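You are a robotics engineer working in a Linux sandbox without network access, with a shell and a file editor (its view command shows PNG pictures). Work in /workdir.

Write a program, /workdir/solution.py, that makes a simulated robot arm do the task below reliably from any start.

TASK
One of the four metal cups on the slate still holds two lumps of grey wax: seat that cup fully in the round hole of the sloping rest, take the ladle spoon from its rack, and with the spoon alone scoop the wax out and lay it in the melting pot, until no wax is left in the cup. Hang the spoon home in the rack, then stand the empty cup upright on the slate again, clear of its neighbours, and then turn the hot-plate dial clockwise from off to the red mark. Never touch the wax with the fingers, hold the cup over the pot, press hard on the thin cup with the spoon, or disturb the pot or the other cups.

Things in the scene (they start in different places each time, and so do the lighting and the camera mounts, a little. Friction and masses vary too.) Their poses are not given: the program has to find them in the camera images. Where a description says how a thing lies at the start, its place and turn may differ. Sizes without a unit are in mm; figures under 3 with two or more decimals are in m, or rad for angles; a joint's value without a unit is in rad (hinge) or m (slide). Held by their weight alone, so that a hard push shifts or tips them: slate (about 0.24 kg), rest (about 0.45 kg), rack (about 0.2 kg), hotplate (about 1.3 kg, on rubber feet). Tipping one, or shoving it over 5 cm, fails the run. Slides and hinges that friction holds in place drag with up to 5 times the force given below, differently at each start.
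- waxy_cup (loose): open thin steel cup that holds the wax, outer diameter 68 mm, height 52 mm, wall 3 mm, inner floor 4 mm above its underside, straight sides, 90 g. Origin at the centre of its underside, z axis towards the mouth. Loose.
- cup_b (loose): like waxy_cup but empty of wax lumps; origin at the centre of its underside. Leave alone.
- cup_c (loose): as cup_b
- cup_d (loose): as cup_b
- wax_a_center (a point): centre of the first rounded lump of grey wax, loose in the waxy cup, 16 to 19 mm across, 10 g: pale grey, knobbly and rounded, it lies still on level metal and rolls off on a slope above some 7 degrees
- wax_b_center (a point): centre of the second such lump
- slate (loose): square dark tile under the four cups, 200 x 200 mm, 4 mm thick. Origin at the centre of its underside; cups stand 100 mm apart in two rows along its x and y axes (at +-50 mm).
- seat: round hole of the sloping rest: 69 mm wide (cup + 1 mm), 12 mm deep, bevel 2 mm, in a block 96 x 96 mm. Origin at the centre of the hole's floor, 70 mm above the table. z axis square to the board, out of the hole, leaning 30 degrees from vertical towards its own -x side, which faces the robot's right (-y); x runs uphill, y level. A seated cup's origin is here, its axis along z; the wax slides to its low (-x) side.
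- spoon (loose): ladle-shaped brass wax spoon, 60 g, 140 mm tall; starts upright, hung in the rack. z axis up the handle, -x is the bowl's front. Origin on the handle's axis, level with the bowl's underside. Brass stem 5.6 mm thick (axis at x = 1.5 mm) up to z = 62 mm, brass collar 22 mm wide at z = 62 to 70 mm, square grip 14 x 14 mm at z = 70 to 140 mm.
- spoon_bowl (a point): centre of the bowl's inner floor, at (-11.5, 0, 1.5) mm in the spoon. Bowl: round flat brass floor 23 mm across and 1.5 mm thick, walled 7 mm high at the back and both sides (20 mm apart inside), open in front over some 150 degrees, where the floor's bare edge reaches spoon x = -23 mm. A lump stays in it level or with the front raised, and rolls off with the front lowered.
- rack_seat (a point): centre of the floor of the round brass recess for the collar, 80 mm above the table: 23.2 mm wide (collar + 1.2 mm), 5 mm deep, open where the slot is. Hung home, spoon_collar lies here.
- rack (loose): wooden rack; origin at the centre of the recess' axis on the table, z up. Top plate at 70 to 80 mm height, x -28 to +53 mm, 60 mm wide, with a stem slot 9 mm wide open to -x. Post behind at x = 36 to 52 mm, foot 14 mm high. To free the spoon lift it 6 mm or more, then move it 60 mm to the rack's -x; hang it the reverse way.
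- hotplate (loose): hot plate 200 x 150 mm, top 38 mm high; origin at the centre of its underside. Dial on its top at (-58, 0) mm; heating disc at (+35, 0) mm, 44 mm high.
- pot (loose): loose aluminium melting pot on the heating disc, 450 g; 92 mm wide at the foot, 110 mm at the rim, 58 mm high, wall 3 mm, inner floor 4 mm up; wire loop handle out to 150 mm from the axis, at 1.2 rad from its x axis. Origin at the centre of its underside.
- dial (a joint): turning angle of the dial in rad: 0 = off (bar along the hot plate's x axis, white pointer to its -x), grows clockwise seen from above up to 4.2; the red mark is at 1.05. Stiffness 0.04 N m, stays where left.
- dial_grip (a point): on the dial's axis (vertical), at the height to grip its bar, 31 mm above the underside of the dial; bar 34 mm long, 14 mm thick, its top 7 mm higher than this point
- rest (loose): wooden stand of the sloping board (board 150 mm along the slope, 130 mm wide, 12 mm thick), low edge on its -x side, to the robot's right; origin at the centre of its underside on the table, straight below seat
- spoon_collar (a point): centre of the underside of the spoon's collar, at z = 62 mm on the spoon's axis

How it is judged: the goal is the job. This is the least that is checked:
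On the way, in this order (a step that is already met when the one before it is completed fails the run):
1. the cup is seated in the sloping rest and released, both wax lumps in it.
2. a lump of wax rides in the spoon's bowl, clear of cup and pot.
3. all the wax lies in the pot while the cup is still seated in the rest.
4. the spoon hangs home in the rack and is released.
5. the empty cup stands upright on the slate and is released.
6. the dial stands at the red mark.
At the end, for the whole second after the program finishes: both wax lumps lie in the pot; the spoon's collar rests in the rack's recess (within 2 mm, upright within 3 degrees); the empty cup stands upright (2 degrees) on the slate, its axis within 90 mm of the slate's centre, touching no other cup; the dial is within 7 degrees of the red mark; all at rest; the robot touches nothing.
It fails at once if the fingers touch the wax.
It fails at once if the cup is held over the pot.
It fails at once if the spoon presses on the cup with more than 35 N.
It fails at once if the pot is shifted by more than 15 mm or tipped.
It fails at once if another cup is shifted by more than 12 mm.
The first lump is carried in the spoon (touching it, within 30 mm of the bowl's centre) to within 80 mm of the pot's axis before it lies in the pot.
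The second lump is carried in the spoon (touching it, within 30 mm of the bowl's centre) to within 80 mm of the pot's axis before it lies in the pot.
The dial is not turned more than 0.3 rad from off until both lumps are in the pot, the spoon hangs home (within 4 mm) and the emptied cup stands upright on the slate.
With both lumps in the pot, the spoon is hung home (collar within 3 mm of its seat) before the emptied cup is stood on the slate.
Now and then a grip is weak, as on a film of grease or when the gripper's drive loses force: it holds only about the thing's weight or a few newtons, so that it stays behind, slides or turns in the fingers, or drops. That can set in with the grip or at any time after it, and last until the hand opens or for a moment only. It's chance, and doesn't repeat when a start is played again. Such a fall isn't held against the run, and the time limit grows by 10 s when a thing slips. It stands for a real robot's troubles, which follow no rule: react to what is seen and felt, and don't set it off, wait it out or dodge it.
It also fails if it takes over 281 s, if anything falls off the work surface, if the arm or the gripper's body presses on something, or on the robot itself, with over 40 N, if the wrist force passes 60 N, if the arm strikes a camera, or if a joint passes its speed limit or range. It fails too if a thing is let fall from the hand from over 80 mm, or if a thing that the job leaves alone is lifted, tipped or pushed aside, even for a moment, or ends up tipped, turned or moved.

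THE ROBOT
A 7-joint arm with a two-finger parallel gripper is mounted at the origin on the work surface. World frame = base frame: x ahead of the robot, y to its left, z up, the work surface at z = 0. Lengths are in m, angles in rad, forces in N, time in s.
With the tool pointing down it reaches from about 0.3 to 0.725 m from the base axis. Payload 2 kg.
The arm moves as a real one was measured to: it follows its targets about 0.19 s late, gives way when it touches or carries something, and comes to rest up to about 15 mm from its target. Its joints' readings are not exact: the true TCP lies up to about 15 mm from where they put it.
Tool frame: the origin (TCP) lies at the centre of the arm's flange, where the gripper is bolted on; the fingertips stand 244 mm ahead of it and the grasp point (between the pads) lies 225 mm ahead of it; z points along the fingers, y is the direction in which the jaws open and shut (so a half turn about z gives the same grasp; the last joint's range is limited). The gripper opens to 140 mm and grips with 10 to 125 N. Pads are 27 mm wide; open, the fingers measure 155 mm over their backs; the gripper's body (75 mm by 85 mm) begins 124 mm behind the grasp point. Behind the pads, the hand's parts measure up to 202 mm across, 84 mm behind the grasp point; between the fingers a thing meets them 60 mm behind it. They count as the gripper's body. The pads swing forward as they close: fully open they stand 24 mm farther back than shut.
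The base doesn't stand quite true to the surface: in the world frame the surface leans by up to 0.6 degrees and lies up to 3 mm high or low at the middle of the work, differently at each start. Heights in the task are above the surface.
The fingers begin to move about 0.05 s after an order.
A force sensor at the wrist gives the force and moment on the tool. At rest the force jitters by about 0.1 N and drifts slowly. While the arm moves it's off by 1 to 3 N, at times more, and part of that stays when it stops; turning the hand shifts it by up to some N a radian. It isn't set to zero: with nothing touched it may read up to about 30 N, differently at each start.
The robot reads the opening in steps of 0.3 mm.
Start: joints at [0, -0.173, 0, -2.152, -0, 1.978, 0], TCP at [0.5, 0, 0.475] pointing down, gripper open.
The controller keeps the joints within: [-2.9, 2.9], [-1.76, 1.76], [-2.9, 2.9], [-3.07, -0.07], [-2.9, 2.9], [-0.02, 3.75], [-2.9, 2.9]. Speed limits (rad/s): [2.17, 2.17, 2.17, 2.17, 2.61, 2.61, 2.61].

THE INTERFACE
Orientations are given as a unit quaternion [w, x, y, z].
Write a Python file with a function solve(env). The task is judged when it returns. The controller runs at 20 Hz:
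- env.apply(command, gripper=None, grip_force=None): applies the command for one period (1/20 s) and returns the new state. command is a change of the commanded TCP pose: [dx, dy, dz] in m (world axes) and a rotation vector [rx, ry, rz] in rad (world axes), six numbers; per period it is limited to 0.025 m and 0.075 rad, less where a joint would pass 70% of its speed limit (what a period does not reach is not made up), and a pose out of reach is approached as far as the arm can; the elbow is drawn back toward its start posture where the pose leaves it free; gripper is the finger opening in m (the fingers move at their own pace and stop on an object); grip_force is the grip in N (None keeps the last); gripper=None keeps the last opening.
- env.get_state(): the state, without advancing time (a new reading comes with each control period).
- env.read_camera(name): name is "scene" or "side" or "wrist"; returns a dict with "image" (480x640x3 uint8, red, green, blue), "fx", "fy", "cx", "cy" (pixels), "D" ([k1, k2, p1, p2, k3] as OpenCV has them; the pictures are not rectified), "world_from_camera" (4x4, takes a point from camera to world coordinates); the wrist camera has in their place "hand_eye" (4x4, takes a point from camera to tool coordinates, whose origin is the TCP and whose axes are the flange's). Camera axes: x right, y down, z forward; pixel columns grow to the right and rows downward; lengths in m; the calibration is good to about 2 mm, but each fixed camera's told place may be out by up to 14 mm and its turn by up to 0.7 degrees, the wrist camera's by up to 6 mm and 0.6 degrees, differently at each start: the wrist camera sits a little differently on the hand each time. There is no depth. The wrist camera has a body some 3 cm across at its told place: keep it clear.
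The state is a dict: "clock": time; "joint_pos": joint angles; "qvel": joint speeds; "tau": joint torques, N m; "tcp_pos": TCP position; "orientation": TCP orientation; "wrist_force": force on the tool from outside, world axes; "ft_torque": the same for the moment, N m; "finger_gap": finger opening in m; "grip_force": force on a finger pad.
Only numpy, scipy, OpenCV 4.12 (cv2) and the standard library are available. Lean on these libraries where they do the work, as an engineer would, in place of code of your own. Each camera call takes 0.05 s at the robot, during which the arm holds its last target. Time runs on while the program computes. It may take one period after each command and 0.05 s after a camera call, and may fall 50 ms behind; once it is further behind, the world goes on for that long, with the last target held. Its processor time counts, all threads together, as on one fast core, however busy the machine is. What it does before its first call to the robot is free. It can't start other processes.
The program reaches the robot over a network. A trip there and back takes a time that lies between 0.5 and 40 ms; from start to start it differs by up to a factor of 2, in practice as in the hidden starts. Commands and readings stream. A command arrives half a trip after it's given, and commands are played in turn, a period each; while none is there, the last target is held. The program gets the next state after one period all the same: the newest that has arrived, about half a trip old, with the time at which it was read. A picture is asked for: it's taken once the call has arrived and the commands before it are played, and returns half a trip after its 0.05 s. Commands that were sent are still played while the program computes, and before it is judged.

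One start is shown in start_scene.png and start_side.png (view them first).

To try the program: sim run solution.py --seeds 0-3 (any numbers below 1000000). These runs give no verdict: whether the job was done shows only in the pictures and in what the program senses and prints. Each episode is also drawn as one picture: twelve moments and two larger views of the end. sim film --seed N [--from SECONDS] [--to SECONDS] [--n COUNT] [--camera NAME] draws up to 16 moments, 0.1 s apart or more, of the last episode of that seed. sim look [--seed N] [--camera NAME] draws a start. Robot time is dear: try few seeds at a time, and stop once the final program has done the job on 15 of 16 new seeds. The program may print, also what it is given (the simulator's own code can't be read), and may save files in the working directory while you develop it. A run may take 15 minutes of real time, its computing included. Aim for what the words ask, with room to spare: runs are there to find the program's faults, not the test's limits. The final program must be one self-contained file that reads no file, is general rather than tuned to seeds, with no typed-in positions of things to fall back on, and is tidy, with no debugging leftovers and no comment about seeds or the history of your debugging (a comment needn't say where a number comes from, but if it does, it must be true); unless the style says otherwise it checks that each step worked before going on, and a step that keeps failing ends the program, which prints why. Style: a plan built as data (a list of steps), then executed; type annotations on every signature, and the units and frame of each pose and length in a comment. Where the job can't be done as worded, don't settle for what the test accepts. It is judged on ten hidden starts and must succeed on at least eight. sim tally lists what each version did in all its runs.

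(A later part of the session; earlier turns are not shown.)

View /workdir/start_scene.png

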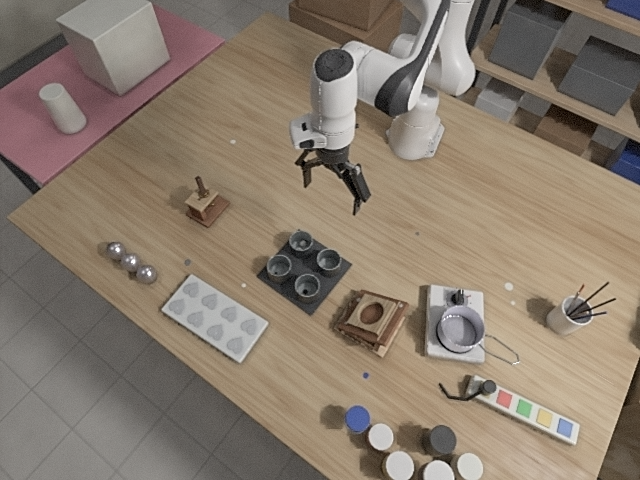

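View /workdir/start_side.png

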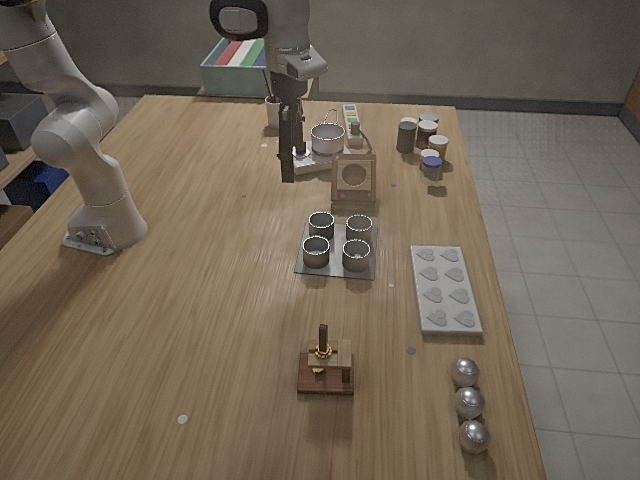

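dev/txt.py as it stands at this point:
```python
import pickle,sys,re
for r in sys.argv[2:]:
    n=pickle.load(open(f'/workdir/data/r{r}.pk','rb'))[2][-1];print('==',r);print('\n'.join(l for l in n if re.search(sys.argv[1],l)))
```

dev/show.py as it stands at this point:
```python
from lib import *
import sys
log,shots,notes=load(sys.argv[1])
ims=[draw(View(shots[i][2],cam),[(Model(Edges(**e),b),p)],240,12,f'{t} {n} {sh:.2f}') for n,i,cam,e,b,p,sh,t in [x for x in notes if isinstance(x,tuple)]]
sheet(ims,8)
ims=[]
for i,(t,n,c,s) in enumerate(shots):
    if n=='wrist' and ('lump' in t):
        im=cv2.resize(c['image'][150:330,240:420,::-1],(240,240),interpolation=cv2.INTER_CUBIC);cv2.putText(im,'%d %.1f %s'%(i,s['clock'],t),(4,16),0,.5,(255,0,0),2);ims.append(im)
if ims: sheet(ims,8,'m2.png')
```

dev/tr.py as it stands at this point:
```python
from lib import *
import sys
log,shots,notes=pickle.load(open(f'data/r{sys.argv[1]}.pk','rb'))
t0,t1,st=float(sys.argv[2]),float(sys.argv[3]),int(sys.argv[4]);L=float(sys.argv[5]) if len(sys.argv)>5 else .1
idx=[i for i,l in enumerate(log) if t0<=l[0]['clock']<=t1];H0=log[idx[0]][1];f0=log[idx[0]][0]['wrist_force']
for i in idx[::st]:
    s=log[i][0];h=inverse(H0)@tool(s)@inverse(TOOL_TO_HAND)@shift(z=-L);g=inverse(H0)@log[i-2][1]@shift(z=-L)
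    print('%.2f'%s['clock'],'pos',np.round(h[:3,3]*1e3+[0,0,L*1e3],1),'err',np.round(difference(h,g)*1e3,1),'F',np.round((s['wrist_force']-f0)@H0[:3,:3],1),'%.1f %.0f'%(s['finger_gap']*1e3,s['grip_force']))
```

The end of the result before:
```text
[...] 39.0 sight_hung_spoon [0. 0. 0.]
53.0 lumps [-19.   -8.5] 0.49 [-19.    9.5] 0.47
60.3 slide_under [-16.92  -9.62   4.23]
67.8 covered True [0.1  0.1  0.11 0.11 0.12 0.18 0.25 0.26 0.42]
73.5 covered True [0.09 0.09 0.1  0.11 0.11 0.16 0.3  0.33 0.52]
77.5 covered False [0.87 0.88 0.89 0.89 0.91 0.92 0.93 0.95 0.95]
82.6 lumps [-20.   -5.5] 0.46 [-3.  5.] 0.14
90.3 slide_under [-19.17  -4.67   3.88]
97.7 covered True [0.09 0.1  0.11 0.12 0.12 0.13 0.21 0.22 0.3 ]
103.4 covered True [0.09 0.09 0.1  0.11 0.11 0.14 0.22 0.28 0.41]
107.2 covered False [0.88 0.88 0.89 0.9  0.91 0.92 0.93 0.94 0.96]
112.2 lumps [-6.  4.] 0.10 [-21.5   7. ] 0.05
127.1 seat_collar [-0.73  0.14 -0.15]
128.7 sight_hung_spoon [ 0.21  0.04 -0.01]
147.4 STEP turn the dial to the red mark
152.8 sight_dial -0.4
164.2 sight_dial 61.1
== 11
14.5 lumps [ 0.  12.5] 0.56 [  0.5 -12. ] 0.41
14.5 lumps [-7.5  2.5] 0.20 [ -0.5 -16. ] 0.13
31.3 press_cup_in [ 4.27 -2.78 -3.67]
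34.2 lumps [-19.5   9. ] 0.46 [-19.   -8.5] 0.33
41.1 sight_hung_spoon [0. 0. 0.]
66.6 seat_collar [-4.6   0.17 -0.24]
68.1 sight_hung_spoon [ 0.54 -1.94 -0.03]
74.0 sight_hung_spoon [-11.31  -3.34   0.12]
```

```bash
cd /workdir && python3 dev/txt.py . 9 | awk '$1>15'; python3 dev/txt.py . 11 | awk '$1>34 || $1<4'; python3 dev/show.py 9; cp m.png m9.png; python3 dev/show.py 11; python3 dev/tr.py 9 19.6 23.5 2 .04
```

View /workdir/m9.png

View /workdir/m.png

```text
== 9
15.6 SLATE [ 594.73 -213.3     2.18] yaw 2.4 pitch -0.1 share 0.99
15.6 lumps [ 2.5 -4.5] 0.17 [-10.5 -19. ] 0.16
15.6 lumps [ 0.  14.5] 0.57 [  8.  -13.5] 0.48
15.6 lumps [ 5.  -4.5] 0.09 [-10.5  -5.5] 0.06
15.6 lumps [5.5 2.5] 0.23 [ -8.5 -18. ] 0.20
15.6 STEP seat the cup in the rest
18.0 CUP [ 542.21 -161.56    3.13] yaw 84.2 pitch -0.1 share 1.00
20.5 CUP [ 543.27 -159.96    2.82] yaw 84.2 pitch -0.1 share 0.86
24.7 CUP [533.18   1.24  67.84] yaw 84.2 pitch -2.3 share 0.88
26.6 CUP [527.42  -2.32  54.49] yaw 84.2 pitch -2.3 share 0.86
33.2 CUP [533.21  19.32  71.96] yaw 84.2 pitch -2.3 share 0.83
35.1 CUP [544.58  24.13  69.19] yaw 84.2 pitch -2.3 share 0.18
38.0 CUP [ 528.47 -130.19    3.57] yaw 84.2 pitch -0.1 share 0.28
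== 11
0.0 STEP survey the table
0.0 STEP calibrate the wrist camera
2.9 fingers [ 4.34  2.69 -1.33] yaw -0.3 pitch 0.0 share 1.00
2.9 STEP find the hot plate
34.2 FILLED_SEAT [495.88 217.54  65.43] yaw 84.7 pitch -3.2 share 0.89
34.2 lumps [-19.5   9. ] 0.46 [-19.   -8.5] 0.33
34.2 STEP take the spoon
38.4 RACK_WITH_SPOON [ 511.25 -430.28   -2.88] yaw -13.1 pitch 0.1 share 0.93
39.8 RACK_WITH_SPOON [ 512.26 -430.4    -2.38] yaw -13.1 pitch -0.1 share 0.93
41.1 RACK_WITH_SPOON [ 511.8 -429.2   -0.4] yaw -12.7 pitch -0.1 share 0.85
41.1 RACK [ 511.92 -429.13   -0.4 ] yaw -12.8 pitch -0.1 share 0.84
41.1 HUNG_HANDLE [ 510.94 -429.08   -0.4 ] yaw -18.4 pitch -0.0 share 1.00
41.1 sight_hung_spoon [0. 0. 0.]
44.2 handle_height -4.0
46.1 handle_height -4.0
46.3 RACK [ 511.85 -428.72   -0.4 ] yaw -13.1 pitch -0.1 share 0.84
49.0 HELD_SPOON [ 0.   -0.12 10.84] yaw 0.0 pitch 1.2 share 0.84
49.6 HELD_SPOON [ 0.   -0.05  9.87] yaw 0.0 pitch 1.0 share 0.92
54.4 RACK [ 518.19 -430.18   -0.39] yaw -13.3 pitch -0.1 share 0.49
66.6 seat_collar [-4.6   0.17 -0.24]
68.1 RACK_WITH_SPOON [ 520.23 -430.61   -2.95] yaw -13.2 pitch -0.3 share 0.55
68.1 RACK [ 520.68 -430.61   -2.94] yaw -13.6 pitch -0.2 share 0.56
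68.1 HUNG_HANDLE [ 519.77 -432.56   -2.92] yaw -10.0 pitch -0.3 share 0.47
68.1 sight_hung_spoon [ 0.54 -1.94 -0.03]
71.5 RACK_WITH_SPOON [ 547.45 -439.19   -5.59] yaw -13.7 pitch -1.3 share 0.69
72.8 RACK_WITH_SPOON [ 547.98 -438.72   -6.16] yaw -13.7 pitch -2.5 share 0.75
74.0 RACK_WITH_SPOON [ 548.34 -437.29   -1.12] yaw -13.7 pitch -1.8 share 0.70
74.0 RACK [ 548.28 -437.25   -1.08] yaw -13.7 pitch -1.8 share 0.85
74.0 HUNG_HANDLE [ 535.51 -437.75   -1.33] yaw -13.9 pitch -1.8 share 0.80
74.0 sight_hung_spoon [-11.31  -3.34   0.12]
79.4 RACK_WITH_SPOON [ 547.73 -439.63   -2.92] yaw -13.8 pitch -0.8 share 0.76
80.6 RACK_WITH_SPOON [ 547.71 -439.11   -5.15] yaw -13.6 pitch -2.1 share 0.74
81.9 RACK_WITH_SPOON [ 548.18 -437.37   -0.96] yaw -13.6 pitch -1.4 share 0.71
81.9 RACK [ 550.29 -437.9    -0.93] yaw -13.6 pitch -1.4 share 0.80
81.9 HUNG_HANDLE [ 550.26 -429.57   -1.21] yaw -13.9 pitch -1.4 share 0.37
19.62 pos [0.3 0.1 0. ] err [ 0.3  0.1  0.  -0.4 -0.6  0.1] F [0. 0. 0.] 73.9 0
19.73 pos [ 0.3  0.1 -0. ] err [ 0.3  0.1 -0.  -0.4 -0.6 -0.7] F [ 0. -0.  0.] 71.4 0
19.82 pos [ 0.4  0.1 -0. ] err [ 0.4  0.1 -0.  -0.4 -0.6 -0.7] F [ 0.1 -0.2  0.2] 68.9 0
19.93 pos [ 0.5 -0.1  0.1] err [ 0.5 -0.1  0.1 -0.7 -0.6 -0.5] F [-0.2  0.2 -0.1] 67.0 15
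20.02 pos [ 0.6 -0.5  0.5] err [ 0.6 -0.5  0.5 -1.4 -0.5 -0.2] F [ 0.4  0.  -0.6] 65.7 45
20.12 pos [ 0.7 -1.   0.7] err [ 0.7 -1.   0.7 -1.8 -0.5  0. ] F [-0.1  1.   1.6] 65.1 61
20.23 pos [ 0.7 -0.9  0.3] err [ 0.7 -0.9  0.3 -1.2 -0.6  0.1] F [-0.   0.1 -0.8] 67.0 19
20.32 pos [ 0.5 -1.   0. ] err [ 0.5 -1.   0.  -0.8  0.3  1.4] F [0.4 0.3 0.5] 67.0 16
20.43 pos [ 0.5 -1.   0. ] err [ 0.5 -1.   0.  -0.8  0.4  1.6] F [0.  0.2 0.4] 67.0 16
20.60 pos [ 0.6 -1.   0. ] err [ 0.6 -1.   0.  -0.9 -0.3  0.9] F [-0.1  0.4  0.7] 67.0 16
20.70 pos [ 0.6 -1.   0. ] err [ 0.1 -0.  -0.  -0.  -0.2  0. ] F [-0.3  0.1  0.7] 67.0 16
20.80 pos [ 0.6 -1.   0. ] err [ 0.1 -0.  -0.  -0.  -0.4 -0.1] F [-0.2  0.2  0.8] 67.0 16
20.90 pos [ 0.7 -1.   0. ] err [ 0.1 -0.  -0.  -0.1 -0.5 -0.1] F [-0.4  0.3  1. ] 67.0 16
21.00 pos [ 0.7 -1.   0. ] err [ 0.1 -0.  -0.  -0.1 -0.5 -0.1] F [-0.2  0.2  1. ] 67.0 16
21.10 pos [ 0.7 -1.   0. ] err [ 0.1 -0.  -0.  -0.1 -0.5 -0.2] F [-0.3  0.2  0.9] 67.0 16
21.20 pos [ 0.6 -0.9 -0. ] err [ 0.1  0.   0.7 -0.  -0.5 -0.2] F [-0.2  0.3  1.7] 67.0 16
21.30 pos [ 0.7 -0.9 -0.1] err [ 0.1  0.   2.2  0.1 -0.5 -0.1] F [-0.1  0.1  1.3] 67.0 16
21.40 pos [ 0.7 -0.9 -0.3] err [ 0.1  0.   3.5  0.1 -0.5 -0.1] F [-0.2  0.4  2. ] 67.0 16
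21.50 pos [ 0.5 -2.3 -0.1] err [-0.  -1.3  5.2 -3.1  0.   0.1] F [-0.7  0.5  2. ] 65.1 62
21.60 pos [ 0.4 -3.1 -0.4] err [-0.1 -2.1  5.9 -5.2  0.4  0.2] F [0.1 0.9 6.2] 65.1 63
21.70 pos [ 0.4 -3.1 -0.4] err [-0.1 -2.1  5.9 -5.2  0.6  0.7] F [0.1 0.7 5.1] 65.1 62
21.80 pos [ 0.6 -2.7 -1.3] err [ 0.2  0.4 -0.9  1.  -0.4  0.1] F [ 0.5  0.2 -0. ] 81.2 0
21.90 pos [ 0.9 -2.7 -1.4] err [ 0.6  0.4 -1.   1.1 -1.2  0.3] F [ 0.3  0.2 -0.3] 92.0 0
22.00 pos [ 1.  -2.7 -1.4] err [ 0.6  0.4 -1.   1.1 -1.3  0.4] F [0.3 0.5 0. ] 92.0 0
22.10 pos [ 1.  -2.7 -1.4] err [ 0.6  0.4 -1.   1.1 -1.3  0.3] F [0.4 0.2 0.1] 92.0 0
22.20 pos [ 1.  -2.7 -1.4] err [ 0.  -0.  -0.  -0.  -0.  -0.1] F [0.3 0.3 0.1] 92.0 0
22.30 pos [ 1.3 -2.7 -1.4] err [ 0.3 -0.1 -0.  -0.1 -0.3  0.2] F [ 0.4  0.4 -0.3] 92.0 0
22.40 pos [ 1.5 -2.8 -1.4] err [ 0.5 -0.1  0.  -0.1 -0.5  0.5] F [ 0.4  0.4 -0.1] 92.0 0
22.50 pos [ 1.5 -2.8 -1.4] err [ 0.5 -0.1 -0.4 -0.1 -0.5  0.5] F [ 0.6  0.1 -0.3] 92.0 0
22.60 pos [ 1.4 -3.6 -0.1] err [ 0.4 -0.9 -2.3 -2.5 -0.1  0.4] F [ 0.5 -0.1 -0.7] 92.0 0
22.70 pos [ 1.1 -4.9  4.2] err [ 0.1 -2.3 -3.7 -5.5  0.3  0.3] F [-0.3  0.5 -1. ] 92.0 0
22.80 pos [ 1.1 -5.  11.8] err [ 0.1 -2.4 -3.7 -4.4  0.1  0.3] F [-0.5  1.2 -0.3] 92.0 0
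22.90 pos [ 1.1 -4.5 21.6] err [ 0.2 -1.9 -2.5 -2.6 -0.3  0.3] F [ 0.9  0.9 -0.3] 92.0 0
23.00 pos [ 1.2 -3.4 31.8] err [ 0.3 -0.9 -1.2 -1.  -0.7  0.2] F [ 1.4 -0.1  0.3] 92.0 0
23.10 pos [ 1.3 -2.5 41.4] err [ 0.4 -0.1 -0.3 -1.1 -0.8  0.1] F [-1.   0.5  1.9] 92.0 0
23.20 pos [ 1.3 -2.2 49.5] err [ 0.4  0.2  0.3 -1.9 -0.7  0.2] F [-1.3  1.1 -0. ] 92.0 0
23.30 pos [ 1.2 -1.7 55.4] err [ 0.3  0.7  0.4 -0.4 -0.5  0.6] F [-0.3  0.   0.2] 92.0 0
23.40 pos [ 1.1 -1.3 58.6] err [ 0.2  1.1  0.5  1.6 -0.6  0.5] F [0.3 0.4 0.6] 92.0 0
23.50 pos [ 1.3 -1.6 59.3] err [ 0.   0.8 -0.   1.5 -0.7 -0.1] F [-0.2  0.2  0.2] 108.1 0
```

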